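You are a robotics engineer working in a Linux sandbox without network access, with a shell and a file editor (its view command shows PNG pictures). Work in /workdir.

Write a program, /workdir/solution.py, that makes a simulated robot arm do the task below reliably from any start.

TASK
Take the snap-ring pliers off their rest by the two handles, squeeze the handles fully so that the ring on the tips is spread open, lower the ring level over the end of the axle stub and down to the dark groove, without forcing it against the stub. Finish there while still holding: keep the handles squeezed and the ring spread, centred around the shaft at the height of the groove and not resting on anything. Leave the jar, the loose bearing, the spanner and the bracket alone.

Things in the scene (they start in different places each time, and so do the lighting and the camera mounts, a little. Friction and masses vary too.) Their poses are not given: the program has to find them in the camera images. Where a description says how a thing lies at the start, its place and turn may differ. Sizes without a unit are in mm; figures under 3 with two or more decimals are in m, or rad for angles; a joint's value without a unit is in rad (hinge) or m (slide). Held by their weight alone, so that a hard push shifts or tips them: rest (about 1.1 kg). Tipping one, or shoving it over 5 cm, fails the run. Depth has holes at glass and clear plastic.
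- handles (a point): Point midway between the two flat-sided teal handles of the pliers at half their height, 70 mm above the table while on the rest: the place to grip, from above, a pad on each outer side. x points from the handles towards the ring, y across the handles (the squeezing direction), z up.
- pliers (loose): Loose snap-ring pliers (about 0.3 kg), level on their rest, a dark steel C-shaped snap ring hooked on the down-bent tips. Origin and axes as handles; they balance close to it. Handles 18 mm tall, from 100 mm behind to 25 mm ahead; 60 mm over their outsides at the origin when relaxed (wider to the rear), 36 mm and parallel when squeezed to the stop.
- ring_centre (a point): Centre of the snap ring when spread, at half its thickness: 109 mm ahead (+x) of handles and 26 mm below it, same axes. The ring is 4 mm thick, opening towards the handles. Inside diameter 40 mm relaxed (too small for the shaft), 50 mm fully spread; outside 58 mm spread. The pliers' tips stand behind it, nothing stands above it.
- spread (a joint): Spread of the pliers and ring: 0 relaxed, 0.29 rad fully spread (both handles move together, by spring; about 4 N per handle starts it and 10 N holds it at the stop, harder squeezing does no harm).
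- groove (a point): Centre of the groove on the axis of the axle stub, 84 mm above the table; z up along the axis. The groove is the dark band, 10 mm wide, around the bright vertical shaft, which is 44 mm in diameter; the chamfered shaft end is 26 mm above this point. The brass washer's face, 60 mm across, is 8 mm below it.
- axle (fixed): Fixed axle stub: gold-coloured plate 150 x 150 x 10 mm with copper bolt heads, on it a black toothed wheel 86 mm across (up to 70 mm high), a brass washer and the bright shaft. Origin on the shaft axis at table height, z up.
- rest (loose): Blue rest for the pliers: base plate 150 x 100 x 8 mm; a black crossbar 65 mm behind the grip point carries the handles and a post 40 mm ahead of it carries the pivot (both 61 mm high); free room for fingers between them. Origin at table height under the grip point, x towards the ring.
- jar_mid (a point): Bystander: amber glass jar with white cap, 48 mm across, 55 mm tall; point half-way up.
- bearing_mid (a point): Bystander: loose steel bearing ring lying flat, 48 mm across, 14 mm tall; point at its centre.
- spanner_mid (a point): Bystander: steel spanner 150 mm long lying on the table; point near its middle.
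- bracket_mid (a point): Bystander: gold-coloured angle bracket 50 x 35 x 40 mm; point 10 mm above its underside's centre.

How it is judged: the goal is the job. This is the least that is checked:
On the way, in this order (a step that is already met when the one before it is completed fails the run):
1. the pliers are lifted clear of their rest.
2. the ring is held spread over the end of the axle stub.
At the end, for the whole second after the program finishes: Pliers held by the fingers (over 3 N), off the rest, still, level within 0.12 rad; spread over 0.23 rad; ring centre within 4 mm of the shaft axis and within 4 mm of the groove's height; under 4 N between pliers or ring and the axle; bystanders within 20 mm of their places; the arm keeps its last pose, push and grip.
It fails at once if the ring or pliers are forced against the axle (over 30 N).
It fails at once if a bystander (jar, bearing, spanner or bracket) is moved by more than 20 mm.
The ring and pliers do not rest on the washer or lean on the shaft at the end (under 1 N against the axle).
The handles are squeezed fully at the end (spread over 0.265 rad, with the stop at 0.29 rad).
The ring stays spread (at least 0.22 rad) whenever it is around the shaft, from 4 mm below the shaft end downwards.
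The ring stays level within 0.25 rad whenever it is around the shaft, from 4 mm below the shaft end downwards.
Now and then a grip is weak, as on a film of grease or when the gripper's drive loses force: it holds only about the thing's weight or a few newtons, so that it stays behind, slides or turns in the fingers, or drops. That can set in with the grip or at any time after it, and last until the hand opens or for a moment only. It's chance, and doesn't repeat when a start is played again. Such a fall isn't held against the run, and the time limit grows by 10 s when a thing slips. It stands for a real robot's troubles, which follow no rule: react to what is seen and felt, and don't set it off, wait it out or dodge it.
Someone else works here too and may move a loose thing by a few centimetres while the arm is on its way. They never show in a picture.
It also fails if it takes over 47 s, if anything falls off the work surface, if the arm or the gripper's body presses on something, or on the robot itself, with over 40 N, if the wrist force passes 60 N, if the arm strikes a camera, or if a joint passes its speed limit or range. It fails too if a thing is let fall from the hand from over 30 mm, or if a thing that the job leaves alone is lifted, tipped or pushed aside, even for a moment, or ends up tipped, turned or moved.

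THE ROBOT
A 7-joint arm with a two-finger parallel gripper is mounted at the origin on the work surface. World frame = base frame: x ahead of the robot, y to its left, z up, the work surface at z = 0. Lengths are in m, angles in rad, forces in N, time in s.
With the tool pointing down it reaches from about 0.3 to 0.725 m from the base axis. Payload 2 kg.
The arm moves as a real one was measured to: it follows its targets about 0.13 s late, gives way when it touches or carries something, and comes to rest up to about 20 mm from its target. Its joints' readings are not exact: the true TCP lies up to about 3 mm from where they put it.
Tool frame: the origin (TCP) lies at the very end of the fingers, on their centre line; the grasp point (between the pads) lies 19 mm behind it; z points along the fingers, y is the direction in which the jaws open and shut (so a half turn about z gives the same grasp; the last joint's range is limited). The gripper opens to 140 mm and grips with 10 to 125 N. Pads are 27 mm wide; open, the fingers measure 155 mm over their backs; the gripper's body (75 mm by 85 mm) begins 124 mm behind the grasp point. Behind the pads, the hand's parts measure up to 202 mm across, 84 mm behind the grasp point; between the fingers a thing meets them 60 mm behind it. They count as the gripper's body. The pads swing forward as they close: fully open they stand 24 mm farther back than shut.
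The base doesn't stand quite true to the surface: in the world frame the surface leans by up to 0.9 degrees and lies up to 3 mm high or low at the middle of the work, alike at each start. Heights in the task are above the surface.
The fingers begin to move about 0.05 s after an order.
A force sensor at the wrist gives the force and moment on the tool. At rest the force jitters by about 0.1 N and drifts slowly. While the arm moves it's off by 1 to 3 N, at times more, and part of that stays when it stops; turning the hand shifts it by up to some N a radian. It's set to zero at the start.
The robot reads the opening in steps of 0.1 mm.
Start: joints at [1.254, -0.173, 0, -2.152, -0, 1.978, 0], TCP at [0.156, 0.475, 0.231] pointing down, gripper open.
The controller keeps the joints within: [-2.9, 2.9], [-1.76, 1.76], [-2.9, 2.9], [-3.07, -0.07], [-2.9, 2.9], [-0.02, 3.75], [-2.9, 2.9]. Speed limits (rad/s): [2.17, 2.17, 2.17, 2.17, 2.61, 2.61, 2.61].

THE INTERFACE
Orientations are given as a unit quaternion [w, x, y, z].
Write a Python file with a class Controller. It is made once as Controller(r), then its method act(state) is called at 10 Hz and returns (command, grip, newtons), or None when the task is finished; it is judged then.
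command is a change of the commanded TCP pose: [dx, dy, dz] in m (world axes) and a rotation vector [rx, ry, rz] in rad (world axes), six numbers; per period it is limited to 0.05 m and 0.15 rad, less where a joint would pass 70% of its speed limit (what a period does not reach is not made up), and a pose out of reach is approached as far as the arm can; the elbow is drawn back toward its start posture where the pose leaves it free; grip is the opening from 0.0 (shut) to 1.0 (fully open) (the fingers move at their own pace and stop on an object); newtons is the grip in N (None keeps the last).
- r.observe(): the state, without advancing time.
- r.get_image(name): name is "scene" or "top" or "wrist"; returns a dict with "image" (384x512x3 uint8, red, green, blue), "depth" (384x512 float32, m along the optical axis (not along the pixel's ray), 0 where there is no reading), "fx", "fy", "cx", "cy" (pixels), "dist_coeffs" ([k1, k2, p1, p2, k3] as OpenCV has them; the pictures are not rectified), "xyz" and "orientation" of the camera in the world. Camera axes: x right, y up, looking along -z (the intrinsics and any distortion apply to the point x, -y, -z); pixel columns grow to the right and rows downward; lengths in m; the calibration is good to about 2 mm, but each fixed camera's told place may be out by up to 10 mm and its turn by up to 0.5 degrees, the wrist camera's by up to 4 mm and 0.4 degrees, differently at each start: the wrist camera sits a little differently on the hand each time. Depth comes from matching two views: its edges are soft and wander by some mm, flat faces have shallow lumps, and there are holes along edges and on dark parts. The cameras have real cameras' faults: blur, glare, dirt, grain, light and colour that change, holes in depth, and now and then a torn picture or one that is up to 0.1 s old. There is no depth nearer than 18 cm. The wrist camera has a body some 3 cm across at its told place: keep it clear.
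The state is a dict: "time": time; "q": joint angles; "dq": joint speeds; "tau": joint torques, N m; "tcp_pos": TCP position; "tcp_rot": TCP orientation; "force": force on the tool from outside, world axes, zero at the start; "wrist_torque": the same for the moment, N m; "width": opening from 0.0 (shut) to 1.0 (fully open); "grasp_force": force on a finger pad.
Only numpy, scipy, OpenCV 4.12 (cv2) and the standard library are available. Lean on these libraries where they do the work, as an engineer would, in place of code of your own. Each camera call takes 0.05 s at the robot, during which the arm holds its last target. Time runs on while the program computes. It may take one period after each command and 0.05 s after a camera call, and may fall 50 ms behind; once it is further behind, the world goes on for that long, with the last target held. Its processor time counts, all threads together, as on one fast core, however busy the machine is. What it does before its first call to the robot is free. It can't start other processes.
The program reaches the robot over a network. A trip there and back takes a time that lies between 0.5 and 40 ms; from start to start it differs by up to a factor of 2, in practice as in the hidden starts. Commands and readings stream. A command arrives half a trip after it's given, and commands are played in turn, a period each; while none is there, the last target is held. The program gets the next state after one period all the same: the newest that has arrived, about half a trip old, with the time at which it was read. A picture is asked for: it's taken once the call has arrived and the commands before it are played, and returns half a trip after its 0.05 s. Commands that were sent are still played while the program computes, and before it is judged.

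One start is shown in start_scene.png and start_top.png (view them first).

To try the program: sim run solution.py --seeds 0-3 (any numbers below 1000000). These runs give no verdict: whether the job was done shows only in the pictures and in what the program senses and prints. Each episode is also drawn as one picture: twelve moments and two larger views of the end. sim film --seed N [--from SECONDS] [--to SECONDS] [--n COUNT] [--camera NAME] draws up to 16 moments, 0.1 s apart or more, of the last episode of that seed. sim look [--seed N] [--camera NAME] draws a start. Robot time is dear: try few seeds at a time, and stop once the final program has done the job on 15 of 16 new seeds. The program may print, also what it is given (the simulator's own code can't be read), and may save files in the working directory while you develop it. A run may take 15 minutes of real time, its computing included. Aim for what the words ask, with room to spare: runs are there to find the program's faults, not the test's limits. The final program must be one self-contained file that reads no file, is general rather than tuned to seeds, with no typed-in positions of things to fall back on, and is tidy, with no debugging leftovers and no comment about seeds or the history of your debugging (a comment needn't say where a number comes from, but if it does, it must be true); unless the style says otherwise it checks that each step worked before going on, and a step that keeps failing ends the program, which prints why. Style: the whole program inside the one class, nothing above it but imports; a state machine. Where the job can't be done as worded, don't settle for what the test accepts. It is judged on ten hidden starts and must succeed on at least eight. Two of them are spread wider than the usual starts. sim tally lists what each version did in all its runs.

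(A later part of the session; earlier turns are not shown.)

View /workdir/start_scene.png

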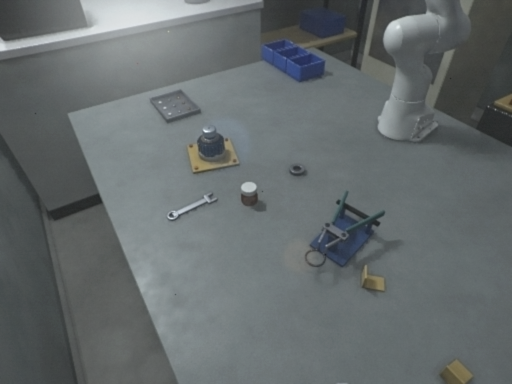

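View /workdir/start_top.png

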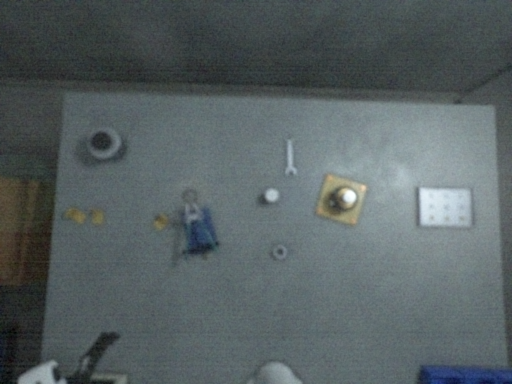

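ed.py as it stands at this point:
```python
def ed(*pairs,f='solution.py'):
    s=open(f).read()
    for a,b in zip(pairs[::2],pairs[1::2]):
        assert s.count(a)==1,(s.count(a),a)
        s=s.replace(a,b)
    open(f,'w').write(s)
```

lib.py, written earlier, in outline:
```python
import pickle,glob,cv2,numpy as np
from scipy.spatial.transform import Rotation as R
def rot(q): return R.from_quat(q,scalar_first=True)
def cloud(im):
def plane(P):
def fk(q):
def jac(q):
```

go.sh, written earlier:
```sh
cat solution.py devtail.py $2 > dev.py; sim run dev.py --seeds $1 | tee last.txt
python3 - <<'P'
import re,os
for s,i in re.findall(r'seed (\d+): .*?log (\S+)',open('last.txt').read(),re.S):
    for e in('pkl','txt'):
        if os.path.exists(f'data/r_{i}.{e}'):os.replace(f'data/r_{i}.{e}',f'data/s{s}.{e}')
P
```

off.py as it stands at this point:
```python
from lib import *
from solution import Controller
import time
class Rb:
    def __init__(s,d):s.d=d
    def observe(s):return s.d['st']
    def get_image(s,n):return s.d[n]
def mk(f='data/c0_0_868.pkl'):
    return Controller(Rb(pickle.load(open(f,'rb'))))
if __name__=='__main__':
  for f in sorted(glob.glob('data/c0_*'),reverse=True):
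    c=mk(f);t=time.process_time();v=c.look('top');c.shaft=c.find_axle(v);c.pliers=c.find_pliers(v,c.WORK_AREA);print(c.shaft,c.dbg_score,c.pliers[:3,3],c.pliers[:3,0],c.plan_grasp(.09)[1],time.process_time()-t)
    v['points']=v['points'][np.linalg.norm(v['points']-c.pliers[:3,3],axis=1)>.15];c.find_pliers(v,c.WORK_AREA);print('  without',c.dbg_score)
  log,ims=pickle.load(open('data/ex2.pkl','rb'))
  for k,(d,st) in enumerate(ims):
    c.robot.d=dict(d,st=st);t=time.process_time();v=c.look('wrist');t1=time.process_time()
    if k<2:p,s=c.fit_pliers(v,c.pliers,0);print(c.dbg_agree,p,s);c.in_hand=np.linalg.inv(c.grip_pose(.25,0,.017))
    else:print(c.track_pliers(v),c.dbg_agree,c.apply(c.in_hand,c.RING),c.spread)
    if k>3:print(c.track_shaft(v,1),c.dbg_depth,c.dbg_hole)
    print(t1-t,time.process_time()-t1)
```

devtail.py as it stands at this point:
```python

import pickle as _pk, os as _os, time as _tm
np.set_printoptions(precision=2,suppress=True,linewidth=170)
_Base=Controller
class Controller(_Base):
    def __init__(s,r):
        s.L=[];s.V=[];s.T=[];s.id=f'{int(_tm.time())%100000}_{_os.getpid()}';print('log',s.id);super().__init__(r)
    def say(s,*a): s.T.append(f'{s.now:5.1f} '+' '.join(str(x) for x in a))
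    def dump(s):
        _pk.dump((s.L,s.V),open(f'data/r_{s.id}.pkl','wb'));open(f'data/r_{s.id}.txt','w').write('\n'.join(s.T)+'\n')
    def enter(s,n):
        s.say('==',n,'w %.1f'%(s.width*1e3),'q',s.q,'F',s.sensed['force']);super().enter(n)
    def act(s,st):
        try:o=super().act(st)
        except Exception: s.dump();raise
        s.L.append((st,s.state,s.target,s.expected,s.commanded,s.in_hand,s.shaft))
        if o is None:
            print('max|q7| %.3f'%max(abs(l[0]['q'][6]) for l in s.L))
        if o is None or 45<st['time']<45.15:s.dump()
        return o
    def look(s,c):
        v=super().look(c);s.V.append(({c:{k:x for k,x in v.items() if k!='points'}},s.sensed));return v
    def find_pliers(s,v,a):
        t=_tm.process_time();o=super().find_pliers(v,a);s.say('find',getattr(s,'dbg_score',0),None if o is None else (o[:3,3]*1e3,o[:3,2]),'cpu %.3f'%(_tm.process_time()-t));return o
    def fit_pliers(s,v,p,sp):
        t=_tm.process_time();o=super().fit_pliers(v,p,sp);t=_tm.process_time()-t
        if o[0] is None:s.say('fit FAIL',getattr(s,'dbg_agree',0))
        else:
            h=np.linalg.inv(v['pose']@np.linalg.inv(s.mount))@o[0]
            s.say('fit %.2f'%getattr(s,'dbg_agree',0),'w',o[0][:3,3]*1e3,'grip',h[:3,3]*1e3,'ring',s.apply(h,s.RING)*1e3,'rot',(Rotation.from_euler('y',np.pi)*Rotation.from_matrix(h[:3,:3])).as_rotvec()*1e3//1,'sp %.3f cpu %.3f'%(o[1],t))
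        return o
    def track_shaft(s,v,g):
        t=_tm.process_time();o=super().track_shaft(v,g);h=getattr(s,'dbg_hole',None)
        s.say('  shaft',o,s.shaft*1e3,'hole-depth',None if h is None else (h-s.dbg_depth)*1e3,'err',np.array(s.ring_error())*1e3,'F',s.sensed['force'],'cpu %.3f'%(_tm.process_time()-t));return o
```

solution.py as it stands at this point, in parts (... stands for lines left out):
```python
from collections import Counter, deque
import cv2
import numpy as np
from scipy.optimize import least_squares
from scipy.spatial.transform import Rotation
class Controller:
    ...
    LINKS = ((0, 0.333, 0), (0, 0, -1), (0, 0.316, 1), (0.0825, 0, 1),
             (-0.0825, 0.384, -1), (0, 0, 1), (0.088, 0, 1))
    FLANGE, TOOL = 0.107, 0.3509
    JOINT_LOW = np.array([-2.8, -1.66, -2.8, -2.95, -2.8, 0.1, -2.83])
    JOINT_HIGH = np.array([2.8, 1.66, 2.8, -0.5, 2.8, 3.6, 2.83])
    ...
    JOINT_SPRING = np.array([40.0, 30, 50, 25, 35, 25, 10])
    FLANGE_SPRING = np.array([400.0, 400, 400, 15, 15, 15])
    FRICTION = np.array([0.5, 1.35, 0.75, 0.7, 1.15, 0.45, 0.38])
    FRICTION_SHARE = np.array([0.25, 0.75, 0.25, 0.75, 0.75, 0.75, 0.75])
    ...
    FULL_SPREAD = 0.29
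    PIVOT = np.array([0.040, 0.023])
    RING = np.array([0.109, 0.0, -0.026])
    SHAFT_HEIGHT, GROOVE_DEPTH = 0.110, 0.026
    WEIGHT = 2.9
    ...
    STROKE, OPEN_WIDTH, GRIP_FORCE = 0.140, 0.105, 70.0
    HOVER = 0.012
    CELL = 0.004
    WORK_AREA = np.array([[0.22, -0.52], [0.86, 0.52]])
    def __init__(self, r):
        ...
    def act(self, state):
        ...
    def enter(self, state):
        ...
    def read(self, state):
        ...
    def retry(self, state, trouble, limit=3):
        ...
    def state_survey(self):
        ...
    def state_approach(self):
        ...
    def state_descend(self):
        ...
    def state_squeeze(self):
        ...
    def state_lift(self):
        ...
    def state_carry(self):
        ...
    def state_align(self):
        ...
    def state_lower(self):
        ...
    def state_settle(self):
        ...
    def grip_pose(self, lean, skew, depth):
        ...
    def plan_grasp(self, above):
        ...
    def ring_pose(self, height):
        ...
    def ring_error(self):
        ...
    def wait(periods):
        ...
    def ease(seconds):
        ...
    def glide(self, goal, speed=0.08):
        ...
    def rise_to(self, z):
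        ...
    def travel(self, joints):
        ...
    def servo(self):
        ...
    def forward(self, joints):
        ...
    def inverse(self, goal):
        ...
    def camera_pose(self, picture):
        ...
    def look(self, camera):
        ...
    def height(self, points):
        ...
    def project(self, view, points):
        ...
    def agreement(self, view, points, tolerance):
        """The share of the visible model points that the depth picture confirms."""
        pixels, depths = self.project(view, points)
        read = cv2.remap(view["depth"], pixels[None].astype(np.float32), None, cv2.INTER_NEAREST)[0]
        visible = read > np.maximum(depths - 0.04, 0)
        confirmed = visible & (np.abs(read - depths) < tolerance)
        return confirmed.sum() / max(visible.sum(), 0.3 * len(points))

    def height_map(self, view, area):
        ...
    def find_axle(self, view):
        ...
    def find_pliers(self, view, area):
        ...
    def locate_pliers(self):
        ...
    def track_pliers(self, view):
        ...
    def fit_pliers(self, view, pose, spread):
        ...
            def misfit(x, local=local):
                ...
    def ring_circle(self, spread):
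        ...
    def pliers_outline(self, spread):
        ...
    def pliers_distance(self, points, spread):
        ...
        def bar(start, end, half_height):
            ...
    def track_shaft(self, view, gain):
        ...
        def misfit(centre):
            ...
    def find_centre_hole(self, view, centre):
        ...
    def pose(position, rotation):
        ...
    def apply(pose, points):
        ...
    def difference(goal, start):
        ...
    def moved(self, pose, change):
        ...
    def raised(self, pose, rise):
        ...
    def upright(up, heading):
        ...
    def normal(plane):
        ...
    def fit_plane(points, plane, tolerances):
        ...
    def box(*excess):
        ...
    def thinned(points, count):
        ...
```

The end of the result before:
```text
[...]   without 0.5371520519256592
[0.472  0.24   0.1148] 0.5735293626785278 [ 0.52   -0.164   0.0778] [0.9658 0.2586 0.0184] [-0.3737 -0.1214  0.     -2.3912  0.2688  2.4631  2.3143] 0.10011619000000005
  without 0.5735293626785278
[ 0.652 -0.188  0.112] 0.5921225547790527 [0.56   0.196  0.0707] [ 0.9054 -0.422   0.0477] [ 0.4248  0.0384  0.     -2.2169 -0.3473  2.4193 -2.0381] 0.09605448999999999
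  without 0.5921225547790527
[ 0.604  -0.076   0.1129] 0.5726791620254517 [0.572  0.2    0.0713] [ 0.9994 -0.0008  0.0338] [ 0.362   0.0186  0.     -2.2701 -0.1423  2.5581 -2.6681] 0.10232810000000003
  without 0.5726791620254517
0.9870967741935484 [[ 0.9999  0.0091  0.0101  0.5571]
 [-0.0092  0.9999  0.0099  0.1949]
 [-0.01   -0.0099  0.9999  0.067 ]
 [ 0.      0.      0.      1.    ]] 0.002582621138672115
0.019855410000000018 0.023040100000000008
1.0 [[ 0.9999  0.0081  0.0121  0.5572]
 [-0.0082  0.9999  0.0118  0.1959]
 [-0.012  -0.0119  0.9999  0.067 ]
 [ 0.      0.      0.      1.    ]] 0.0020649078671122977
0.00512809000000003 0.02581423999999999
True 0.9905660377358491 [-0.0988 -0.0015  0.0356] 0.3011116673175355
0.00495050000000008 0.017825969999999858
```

```bash
cd /workdir; sed -i "s/v\['points'\]=v\['points'\]\[np.linalg.norm(v\['points'\]-c.pliers\[:3,3\],axis=1)>.15\]/v['cloud']=v['cloud'][np.linalg.norm(v['cloud']-c.pliers[:3,3],axis=1)>.16]/" off.py; OMP_NUM_THREADS=1 python3 off.py | grep without; bash go.sh 12-13; cat data/s12.txt data/s13.txt
```

```text
  without 0.1847645491361618
  without 0.18084785342216492
  without 0.1722569465637207
  without 0.19444146752357483
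seed 12: ran (19.29 s, 0.42 s of it while the program computed)
  peaks (forces smoothed over 0.04 s; joint_speed as a share of its limit): {'wrist_N': 5.24, 'joint_speed': 0.34}
  printed:
    log 18629_4619
    17.8 s: ring at the groove: 0.8 mm aside, -1.5 mm high, tilt 0.004 rad, spread 0.295 rad, force 0.3 N
    max|q7| 2.715
seed 13: stopped at 19.67 s: the program stopped with an error, or used up its computing time (19.67 s, 0.1 s of it while the program computed)
  peaks (forces smoothed over 0.04 s; joint_speed as a share of its limit): {'wrist_N': 4.81, 'joint_speed': 0.47}
  printed:
    Traceback (most recent call last):
      File "/workdir/dev.py", line 690, in act
        if o is None or 45<st['time']<45.15:s.dump()
                                            ~~~~~~^^
      File "/workdir/dev.py", line 681, in dump
        _pk.dump((s.L,s.V),open(f'data/r_{s.id}.pkl','wb'));open(f'data/r_{s.id}.txt','w').write('\n'.join(s.T)+'\n')
        ~~~~~~~~^^^^^^^^^^^^^^^^^^^^^^^^^^^^^^^^^^^^^^^^^^^
    OSError: [Errno 27] File too large
    log 18629_4620
    19.7 s: ring at the groove: 0.4 mm aside, -0.9 mm high, tilt 0.001 rad, spread 0.296 rad, force 0.2 N
    max|q7| 2.673
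seed 12 drawn, picture: /workdir/pics/film_8_12.png
seed 13 drawn, picture: /workdir/pics/film_8_13.png
2 run
  0.0 == survey w 140.0 q [ 1.25 -0.17 -0.   -2.15  0.    1.98  0.  ] F [0. 0. 0.]
  0.3 find 0.47658151388168335 (array([ 516.  , -316.  ,   66.63]), array([-0.01,  0.  ,  1.  ])) cpu 0.060
  0.3 == approach w 140.0 q [ 1.25 -0.17 -0.   -2.15 -0.    1.98  0.  ] F [0.06 0.15 0.02]
  3.9 == descend w 140.0 q [-0.07  0.03 -0.5  -2.27  0.19  2.53  2.62] F [-0.1  -2.12 -0.92]
  4.0 fit 0.99 w [ 517.46 -316.86   73.44] grip [12.77 -4.77 57.69] ring [-85.4   -8.26 111.62] rot [ -8. 268. -31.] sp -0.000 cpu 0.020
  5.3 fit 0.98 w [ 517.87 -317.21   73.61] grip [ 7.31 -1.97 10.74] ring [-91.89  -0.91  62.85] rot [-11. 249.  13.] sp 0.000 cpu 0.016
  6.4 fit 0.99 w [ 517.99 -317.25   73.65] grip [ -0.98   0.04 -21.91] ring [-100.45   -0.11   29.68] rot [ -2. 244.  -2.] sp -0.000 cpu 0.016
  6.5 == squeeze w 105.1 q [-0.33  0.21 -0.23 -2.26  0.27  2.68  2.6 ] F [ 1.64 -0.85  0.37]
  7.6 == lift w 31.2 q [-0.4   0.21 -0.16 -2.25  0.26  2.68  2.6 ] F [ 1.56 -1.22  3.14]
  8.9 fit 0.99 w [ 517.92 -316.7   168.72] grip [  2.11   0.38 -15.28] ring [-96.61   0.82  37.75] rot [  2. 258.   3.] sp 0.298 cpu 0.016
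  8.9 == carry w 31.1 q [-0.42  0.04 -0.16 -2.19  0.13  2.45  2.71] F [ 1.16 -0.87 -2.72]
 10.8 == align w 31.1 q [ 0.16 -0.09  0.26 -2.29  0.34  2.24  1.65] F [ 1.75  1.76 -2.57]
 10.8 fit 0.97 w [450.18 267.83 169.27] grip [  1.99   0.59 -15.23] ring [-96.8    0.62  37.67] rot [  1. 257.  -1.] sp 0.304 cpu 0.012
 10.8   shaft True [434.8  361.77 110.69] hole-depth [-0.5 -0.5  0. ] err [10.29 32.42  8.39] F [ 2.23  0.52 -2.8 ] cpu 0.012
 12.1 fit 0.97 w [448.2  256.07 148.44] grip [  2.     0.52 -15.12] ring [-96.82   0.56  37.7 ] rot [  0. 256.   0.] sp 0.300 cpu 0.012
 12.1   shaft True [434.8  362.07 110.67] hole-depth [-0.5  -0.25  0.  ] err [ 2.55 11.03  2.65] F [ 1.92  1.46 -2.55] cpu 0.011
 12.9 fit 0.99 w [449.21 255.49 149.34] grip [  2.2    0.43 -15.25] ring [-96.6    0.64  37.63] rot [  0. 257.   1.] sp 0.300 cpu 0.012
 12.9   shaft True [434.7  361.94 110.6 ] hole-depth [-0.25 -0.5   0.  ] err [ 1.42 12.04  3.27] F [ 1.7   1.74 -2.57] cpu 0.012
 13.7 fit 0.98 w [448.77 255.07 149.41] grip [  1.99   0.46 -15.24] ring [-96.82   0.71  37.62] rot [  0. 257.   2.] sp 0.301 cpu 0.016
 13.7   shaft True [434.77 361.77 110.64] hole-depth [-0.5 -0.5  0. ] err [ 1.24 12.05  0.85] F [ 1.64  1.31 -2.62] cpu 0.012
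 14.5 fit 0.97 w [448.97 254.27 149.29] grip [  2.01   0.53 -15.12] ring [-96.85   0.57  37.63] rot [  0. 255.   0.] sp 0.301 cpu 0.016
 14.5   shaft True [434.68 361.9  110.62] hole-depth [-0.25 -0.5   0.  ] err [ 0.14 11.73  0.83] F [ 2.05  1.26 -2.43] cpu 0.012
 14.6 == lower w 31.1 q [ 0.33 -0.07  0.07 -2.32  0.33  2.28  1.63] F [ 2.03  1.38 -2.31]
 14.9 fit 0.98 w [448.6  253.56 148.58] grip [  2.02   0.56 -15.24] ring [-96.75   0.63  37.69] rot [  0. 257.   0.] sp 0.302 cpu 0.016
 14.9   shaft True [434.74 361.95 110.62] hole-depth [-0.5  -0.25  0.  ] err [0.98 9.76 3.78] F [ 2.01  0.89 -2.31] cpu 0.012
 15.4 fit 0.98 w [449.51 253.59 137.08] grip [  1.95  -0.05 -15.18] ring [-96.79   0.7   37.79] rot [  1. 258.   6.] sp 0.290 cpu 0.024
 15.4   shaft True [434.81 362.06 110.62] hole-depth [ 0.   -0.25  0.  ] err [ 0.68 -1.94  2.94] F [ 2.14  1.61 -2.93] cpu 0.008
 16.0 fit 0.95 w [448.15 254.64 130.41] grip [  1.79   0.47 -15.11] ring [-97.05   0.69  37.69] rot [  1. 256.   1.] sp 0.299 cpu 0.020
 16.0   shaft True [434.78 362.11 110.62] hole-depth [-0.25 -0.25  0.  ] err [ 0.6  -8.08  1.65] F [ 1.58  1.26 -2.12] cpu 0.011
 16.5 fit 0.92 w [448.83 253.8  121.94] grip [  1.76   0.31 -15.1 ] ring [-97.05   0.64  37.75] rot [  2. 257.   2.] sp 0.297 cpu 0.030
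 16.5   shaft True [434.79 362.18 110.62] hole-depth [-0.25 -0.25  0.  ] err [  0.31 -16.69   1.86] F [ 1.97  1.57 -2.57] cpu 0.012
 16.9 == settle w 31.1 q [ 0.37 -0.02  0.03 -2.36  0.36  2.37  1.6 ] F [ 2.02  1.08 -2.15]
 17.8 fit 0.85 w [448.22 253.83 110.29] grip [  1.69   0.25 -15.14] ring [-96.99   0.86  37.96] rot [ -2. 259.   6.] sp 0.295 cpu 0.022
 17.8   shaft True [434.79 362.47 110.63] hole-depth [-0.25  0.    0.  ] err [  0.79 -27.47   3.8 ] F [ 1.74  1.13 -2.34] cpu 0.008
 17.8 == done w 31.1 q [ 0.38 -0.01  0.03 -2.36  0.36  2.38  1.6 ] F [ 1.74  1.13 -2.34]
cat: data/s13.txt: No such file or directory
```

```bash
cd /workdir; ls -la data | head -20; rm data/r_*; python3 - <<'E'
from ed import ed
ed("_pk.dump((s.L,s.V),open(f'data/r_{s.id}.pkl','wb'));open(f'data/r_{s.id}.txt','w').write('\\n'.join(s.T)+'\\n')",
"""open(f'data/r_{s.id}.txt','w').write('\\n'.join(s.T)+'\\n');_pk.dump(s.L,open(f'data/r_{s.id}.pkl','wb'))
        for k in range(0,len(s.V),8):_pk.dump(s.V[k:k+8],open(f'data/r_{s.id}.v{k:03d}','wb'))""",
"if k!='points'","if k not in('points','cloud')",f='devtail.py')
ed("""    for e in('pkl','txt'):
        if os.path.exists(f'data/r_{i}.{e}'):os.replace(f'data/r_{i}.{e}',f'data/s{s}.{e}')""","""    for f in glob.glob(f'data/s{s}.*'):os.remove(f)
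    for f in glob.glob(f'data/r_{i}.*'):os.replace(f,f'data/s{s}.'+f.split('.')[-1])""","import re,os","import re,os,glob",f='go.sh')
ed("depths - 0.04, 0)","depths - 0.012, 0)")
E
cat >> lib.py <<'E'
def load(s): return pickle.load(open(f'data/s{s}.pkl','rb')),sum((pickle.load(open(f,'rb')) for f in sorted(glob.glob(f'data/s{s}.v*'))),[])
E
bash go.sh 18-20; head -22 data/s18.txt data/s19.txt data/s20.txt
```

View /workdir/pics/film_8_12.png

```text
total 162716
drwxr-xr-x 2 agent agent     4096 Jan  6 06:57 .
drwxr-xr-x 4 agent agent     4096 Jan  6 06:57 ..
-rw-r--r-- 1 agent agent  4130653 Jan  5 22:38 c0_0_868.pkl
-rw-r--r-- 1 agent agent  4130653 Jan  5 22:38 c0_1_865.pkl
-rw-r--r-- 1 agent agent  4130653 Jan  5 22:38 c0_2_870.pkl
-rw-r--r-- 1 agent agent  4130653 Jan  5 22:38 c0_3_867.pkl
-rw-r--r-- 1 agent agent  5582908 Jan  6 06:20 ex1.pkl
-rw-r--r-- 1 agent agent 11239992 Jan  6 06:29 ex2.pkl
-rw-r--r-- 1 agent agent    42020 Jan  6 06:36 id.pkl
-rw-r--r-- 1 agent agent 66087290 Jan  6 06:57 s12.pkl
-rw-r--r-- 1 agent agent     4209 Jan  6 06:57 s12.txt
-rw-r--r-- 1 agent agent 67108864 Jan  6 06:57 s13.pkl
seed 18: ran (16.71 s, 0.17 s of it while the program computed)
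  peaks (forces smoothed over 0.04 s; joint_speed as a share of its limit): {'wrist_N': 4.97, 'joint_speed': 0.49}
  printed:
    log 18785_7939
    15.3 s: ring at the groove: 0.6 mm aside, +0.0 mm high, tilt 0.003 rad, spread 0.303 rad, force 0.3 N
    max|q7| 2.875
seed 19: ran (18.51 s, 0.1 s of it while the program computed)
  peaks (forces smoothed over 0.04 s; joint_speed as a share of its limit): {'wrist_N': 5.33, 'joint_speed': 0.4}
  printed:
    log 18785_7941
    17.1 s: ring at the groove: 0.7 mm aside, +0.1 mm high, tilt 0.004 rad, spread 0.296 rad, force 0.2 N
    max|q7| 2.857
seed 20: ran (17.42 s, 0.12 s of it while the program computed)
  peaks (forces smoothed over 0.04 s; joint_speed as a share of its limit): {'wrist_N': 4.84, 'joint_speed': 0.39}
  printed:
    log 18785_7940
    16.1 s: ring at the groove: 0.4 mm aside, -0.9 mm high, tilt 0.004 rad, spread 0.299 rad, force 0.4 N
    max|q7| 2.861
seed 18 drawn, picture: /workdir/pics/film_11_18.png
seed 19 drawn, picture: /workdir/pics/film_11_19.png
seed 20 drawn, picture: /workdir/pics/film_11_20.png
3 run
==> data/s18.txt <==
  0.0 == survey w 140.0 q [ 1.25 -0.17 -0.   -2.15 -0.    1.98  0.  ] F [0. 0. 0.]
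  0.2 find 0.515034556388855 (array([ 620.  , -100.  ,   59.34]), array([-0.01, -0.  ,  1.  ])) cpu 0.056
  0.2 == approach w 140.0 q [ 1.25 -0.17  0.   -2.15 -0.    1.98  0.  ] F [-0.05  0.03  0.05]
  4.0 == descend w 140.0 q [ 0.12  0.12 -0.27 -2.18 -0.04  2.54 -2.87] F [ 1.18 -3.81 -0.09]
  4.0 fit 0.99 w [609.31 -99.83  71.29] grip [29.76 -2.83 49.71] ring [-68.44   3.49 103.32] rot [ -5. 264.  62.] sp 0.001 cpu 0.024
  5.3 fit 1.00 w [ 609.42 -100.     71.37] grip [ 8.79  2.43 13.19] ring [-90.21   6.8   65.51] rot [  4. 251.  40.] sp -0.000 cpu 0.012
  6.3 fit 1.00 w [609.4  -99.83  71.26] grip [ -1.34  -0.83 -21.39] ring [-100.71    3.09   30.27] rot [  5. 245.  35.] sp 0.001 cpu 0.014
  6.4 == squeeze w 105.1 q [-0.08  0.23 -0.07 -2.24 -0.1   2.7  -2.85] F [ 1.09 -3.45  0.33]
  7.5 == lift w 31.2 q [-0.09  0.22 -0.06 -2.24 -0.1   2.7  -2.84] F [ 1.42 -4.5   1.29]
  8.8 fit 0.99 w [ 611.12 -100.92  163.5 ] grip [ -0.4   -0.81 -14.34] ring [-99.64   3.76  37.5 ] rot [  1. 246.  43.] sp 0.302 cpu 0.012
  8.8 == carry w 31.1 q [-0.13  0.07 -0.01 -2.17 -0.1   2.47 -2.85] F [ 1.83 -3.25 -2.84]
 10.8 == align w 31.1 q [ 0.52  0.23  0.23 -1.91 -0.34  2.16 -1.66] F [ 1.48 -3.14 -2.91]
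 10.9 fit 0.99 w [504.92 370.25 162.79] grip [ -0.36  -0.75 -14.41] ring [-99.59   3.79  37.45] rot [  3. 247.  42.] sp 0.302 cpu 0.012
 10.9   shaft True [593.45 310.89 110.63] hole-depth [ 0.75 -0.25  0.  ] err [ 7.78 25.29  9.43] F [ 1.55 -3.6  -2.91] cpu 0.012
 12.1 fit 0.98 w [498.46 365.06 149.32] grip [ -0.24  -0.7  -14.42] ring [-99.47   3.78  37.46] rot [  2. 247.  41.] sp 0.304 cpu 0.012
 12.1   shaft True [592.84 311.2  110.52] hole-depth [0.25 0.25 0.  ] err [ 0.57 13.51  3.13] F [ 1.27 -2.93 -2.79] cpu 0.012
 12.2 == lower w 31.1 q [ 0.61  0.21  0.13 -1.96 -0.34  2.21 -1.65] F [ 0.94 -2.99 -3.09]
 12.6 fit 0.98 w [499.75 363.42 146.78] grip [ -0.44  -0.82 -14.39] ring [-99.68   3.74  37.44] rot [  1. 246.  42.] sp 0.303 cpu 0.015
 12.6   shaft True [592.75 311.13 110.52] hole-depth [0. 0. 0.] err [2.28 9.17 5.3 ] F [ 1.37 -3.29 -3.18] cpu 0.008
 13.0 fit 0.97 w [498.31 365.26 138.21] grip [ -0.36  -0.77 -14.36] ring [-99.62   3.77  37.44] rot [  1. 246.  42.] sp 0.302 cpu 0.016
 13.0   shaft True [592.81 311.26 110.52] hole-depth [0.25 0.25 0.  ] err [0.87 0.57 3.03] F [ 1.2  -3.55 -2.61] cpu 0.008
 13.5 fit 0.99 w [498.05 364.79 129.44] grip [ -0.52  -0.98 -14.21] ring [-99.83   4.14  37.46] rot [  1. 245.  48.] sp 0.301 cpu 0.031

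==> data/s19.txt <==
  0.0 == survey w 140.0 q [ 1.25 -0.17 -0.   -2.15  0.    1.98  0.  ] F [0. 0. 0.]
  0.3 find 0.5709571242332458 (array([592.  , -88.  ,  57.37]), array([-0.03, -0.04,  1.  ])) cpu 0.056
  0.3 == approach w 140.0 q [ 1.25 -0.17  0.   -2.15 -0.    1.98 -0.  ] F [ 0.    0.02 -0.  ]
  3.9 == descend w 140.0 q [ 0.2   0.04 -0.41 -2.29  0.24  2.57  2.68] F [-1.98 -1.93 -0.9 ]
  4.0 fit 1.00 w [577.61 -88.38  69.09] grip [30.05 11.79 48.67] ring [-67.45   9.25 103.86] rot [-41. 281.  -9.] sp 0.001 cpu 0.024
  5.2 fit 0.98 w [577.63 -88.69  69.22] grip [ 9.7   0.21 11.49] ring [-89.46   0.83  63.67] rot [ -7. 250.   8.] sp -0.002 cpu 0.016
  6.3 fit 1.00 w [577.48 -88.63  69.28] grip [ -2.43  -0.09 -23.42] ring [-101.97    0.18   28.04] rot [  2. 243.   1.] sp -0.002 cpu 0.012
  6.4 == squeeze w 105.1 q [ 0.2   0.17 -0.35 -2.35  0.25  2.74  2.72] F [-0.85 -1.33 -0.29]
  7.5 == lift w 31.4 q [ 0.18  0.16 -0.34 -2.35  0.25  2.74  2.72] F [-1.34 -2.37  1.57]
  8.8 fit 0.98 w [577.27 -85.36 162.68] grip [  0.88   1.86 -15.72] ring [-97.99   2.75  37.01] rot [  5. 255.   6.] sp 0.299 cpu 0.012
  8.8 == carry w 31.2 q [ 0.1  -0.03 -0.27 -2.3   0.08  2.5   2.86] F [-1.35 -0.45 -3.59]
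 10.8 == align w 31.2 q [ 0.11 -0.04 -0.1  -2.26  0.31  2.27  1.67] F [-0.72 -1.72 -3.63]
 10.9 fit 0.99 w [530.98  67.08 160.  ] grip [  0.77   1.96 -15.71] ring [-98.16   2.82  36.92] rot [  5. 254.   6.] sp 0.302 cpu 0.012
 10.9   shaft True [547.76 164.38 108.47] hole-depth [-0.75 -0.25  0.  ] err [14.31 24.8   5.53] F [-0.88 -1.5  -3.41] cpu 0.012
 12.2 fit 1.00 w [518.03  61.35 146.52] grip [  0.64   2.08 -15.65] ring [-98.31   2.66  36.95] rot [  6. 254.   2.] sp 0.302 cpu 0.016
 12.2   shaft True [547.8  164.47 108.39] hole-depth [-0.5  -0.25  0.  ] err [ 1.86 11.71  1.2 ] F [-0.78 -1.66 -3.39] cpu 0.012
 13.0 fit 1.00 w [518.67  60.25 146.99] grip [  0.68   2.07 -15.67] ring [-98.24   2.69  36.98] rot [  4. 255.   4.] sp 0.300 cpu 0.012
 13.0   shaft True [547.79 164.52 108.44] hole-depth [-0.5  -0.25  0.  ] err [ 0.72 11.96  2.39] F [-0.79 -1.39 -3.23] cpu 0.012
 13.1 == lower w 31.2 q [ 0.08 -0.05 -0.08 -2.31  0.32  2.3   1.64] F [-0.8  -1.28 -3.4 ]
 13.5 fit 1.00 w [519.02  60.13 146.79] grip [  0.69   1.91 -15.73] ring [-98.19   2.77  36.97] rot [  6. 255.   5.] sp 0.299 cpu 0.016
 13.5   shaft True [547.78 164.58 108.44] hole-depth [-0.5  -0.25  0.  ] err [ 0.97 11.39  3.54] F [-0.67 -1.57 -3.09] cpu 0.010
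 14.0 fit 1.00 w [518.8   59.57 135.03] grip [  0.6    1.84 -15.72] ring [-98.29   2.78  36.98] rot [  6. 255.   6.] sp 0.297 cpu 0.016

==> data/s20.txt <==
  0.0 == survey w 140.0 q [ 1.25 -0.17  0.   -2.15 -0.    1.98 -0.  ] F [0. 0. 0.]
  0.2 find 0.4746946692466736 (array([ 532.  , -248.  ,   81.61]), array([-0.01,  0.03,  1.  ])) cpu 0.056
  0.2 == approach w 140.0 q [ 1.25 -0.17  0.   -2.15  0.    1.98  0.  ] F [-0.01 -0.05  0.07]
  3.9 == descend w 140.0 q [-0.05 -0.04 -0.42 -2.31  0.06  2.54  2.8 ] F [-3.43 -8.61 -1.18]
  4.0 fit 0.99 w [ 531.66 -234.73   71.19] grip [24.51 29.86 71.92] ring [-73.    25.59 126.98] rot [ 15. 279. -48.] sp 0.002 cpu 0.029
  5.6 fit 1.00 w [ 532.27 -234.93   71.42] grip [ 7.22  1.1  11.35] ring [-92.01  -1.48  63.34] rot [ -8. 248. -22.] sp 0.002 cpu 0.016
  6.6 fit 1.00 w [ 532.55 -234.9    71.47] grip [ -2.17   0.73 -22.52] ring [-101.61   -2.77   29.01] rot [ -2. 243. -33.] sp 0.002 cpu 0.016
  6.7 == squeeze w 105.1 q [-0.11  0.15 -0.31 -2.36  0.22  2.72  2.74] F [-3.96 -6.2  -1.13]
  7.8 == lift w 31.4 q [-0.11  0.15 -0.3  -2.35  0.22  2.72  2.74] F [-3.92 -5.38 -0.02]
  9.2 fit 1.00 w [ 534.92 -235.91  179.42] grip [ -0.74  -0.02 -15.25] ring [-99.88  -3.    36.9 ] rot [  3. 249. -30.] sp 0.302 cpu 0.016
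  9.2 == carry w 31.2 q [-0.28 -0.05 -0.15 -2.28  0.07  2.45  2.86] F [-3.82 -5.75 -3.97]
 11.2 == align w 31.2 q [-0.18  0.08  0.07 -2.07  0.28  2.19  1.69] F [ 1.2  -9.88 -3.57]
 11.3 fit 1.00 w [584.43  -4.11 179.21] grip [ -0.77  -0.02 -15.27] ring [-99.93  -2.74  36.84] rot [  2. 249. -27.] sp 0.301 cpu 0.012
 11.3   shaft True [628.7  103.42 108.15] hole-depth [0.25 0.   0.  ] err [ 8.59 43.59  3.19] F [ 1.2  -9.87 -3.86] cpu 0.008
 12.9 fit 0.98 w [584.74   4.13 147.5 ] grip [ -0.85  -0.03 -15.28] ring [-99.99  -2.72  36.89] rot [  2. 250. -27.] sp 0.302 cpu 0.016
 12.9   shaft True [628.23 103.48 108.23] hole-depth [-0.5  0.   0. ] err [ 0.07 11.52  1.01] F [ 1.23 -9.68 -4.11] cpu 0.012
 13.0 == lower w 31.2 q [-0.16  0.11  0.07 -2.1   0.28  2.26  1.69] F [ 1.61 -9.72 -3.85]
 13.3 fit 1.00 w [585.28   4.52 145.57] grip [ -0.78   0.07 -15.27] ring [-99.95  -3.08  36.83] rot [  1. 249. -31.] sp 0.305 cpu 0.015
 13.3   shaft True [628.28 103.44 108.23] hole-depth [-0.25  0.    0.  ] err [1.36 8.5  2.98] F [ 1.22 -9.74 -3.95] cpu 0.008
 13.8 fit 0.99 w [585.25   4.7  136.2 ] grip [ -1.06  -0.1  -15.13] ring [-100.25   -3.02   36.92] rot [  1. 248. -29.] sp 0.299 cpu 0.020
 13.8   shaft True [628.45 103.48 108.23] hole-depth [0.   0.25 0.  ] err [ 1.1  -0.22  2.21] F [ 1.63 -9.51 -3.78] cpu 0.008
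 14.3 fit 0.99 w [584.29   3.82 127.72] grip [ -0.85  -0.11 -15.16] ring [-100.12   -2.61   36.77] rot [  2. 247. -25.] sp 0.300 cpu 0.026
rm: cannot remove 'data/r_*': No such file or directory
```

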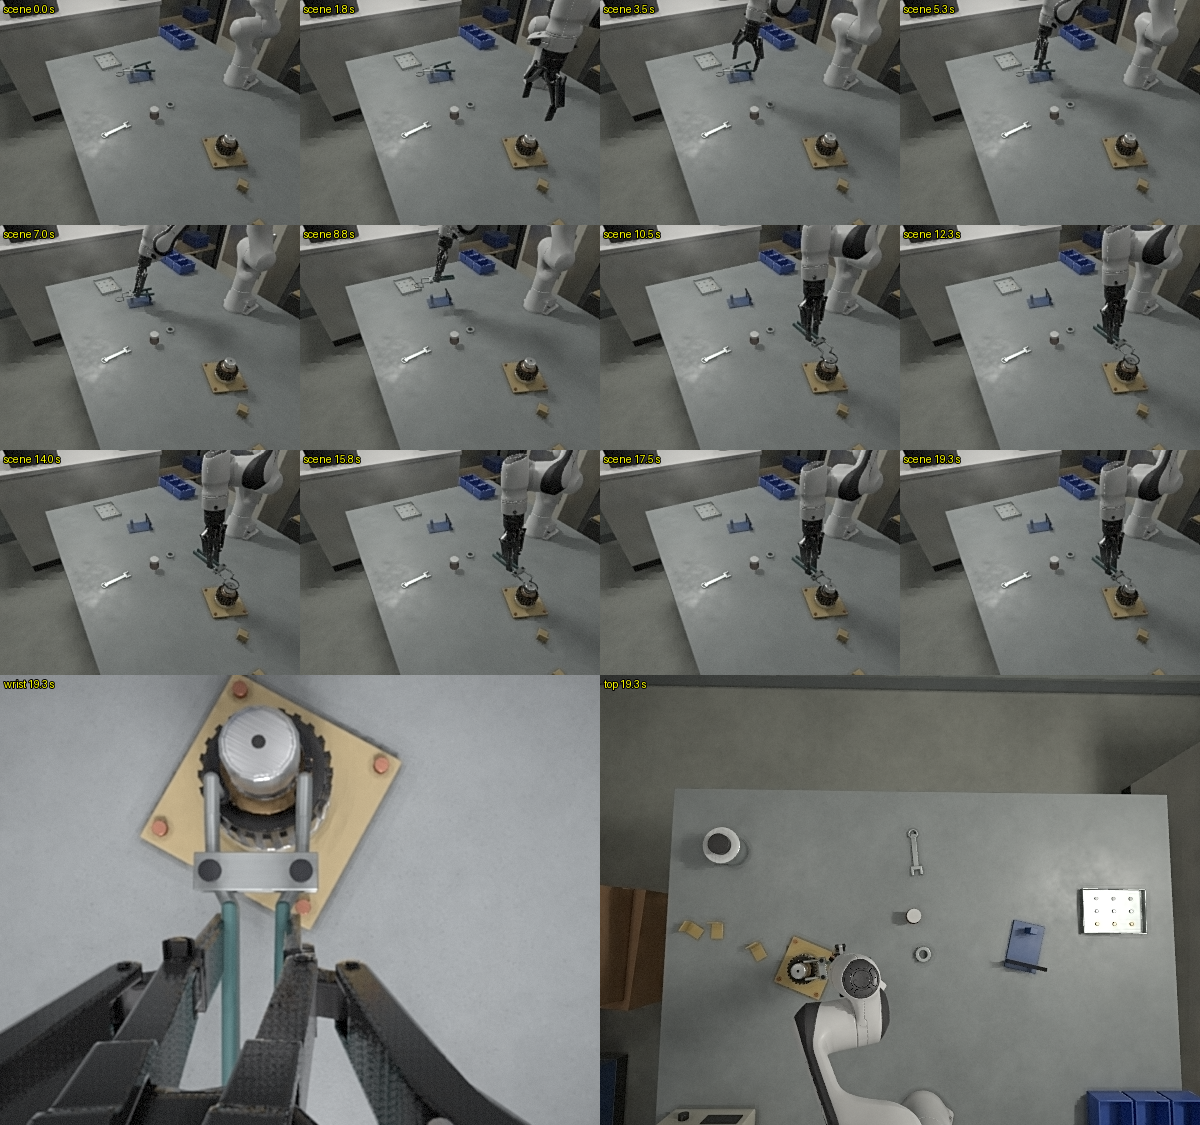

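```bash
cd /workdir; cat > v10.py <<'E'
from lib import *
import sys
S=[];N=[]
for s in sys.argv[1:]:
    L=pickle.load(open(f'data/s{s}.pkl','rb'));L=[l for l in L if l[1] in('align','lower','settle','done')];r=L[-1][5]@[.109,0,-.026,1]
    t=[l[0]['time'] for l in L];P=np.array([l[0]['tcp_pos']+rot(l[0]['tcp_rot']).apply(r[:3]) for l in L])
    E=np.array([(l[3]@r)[:3] for l in L])
    S.append((t,np.c_[np.clip((P-E)*1000,-3,3),np.clip((P[:,2]-L[-1][6][2])*100,-3,3)]));N.append(s)
    if len(sys.argv)<5:S.append((t,np.clip([l[0]['dq'][[1,3,4,5,6]] for l in L],-.05,.05)));N.append('dq 2 4 5 6 7')
plot(S,'a.png')
E
python3 v10.py 18 19 20
```

View /workdir/a.png

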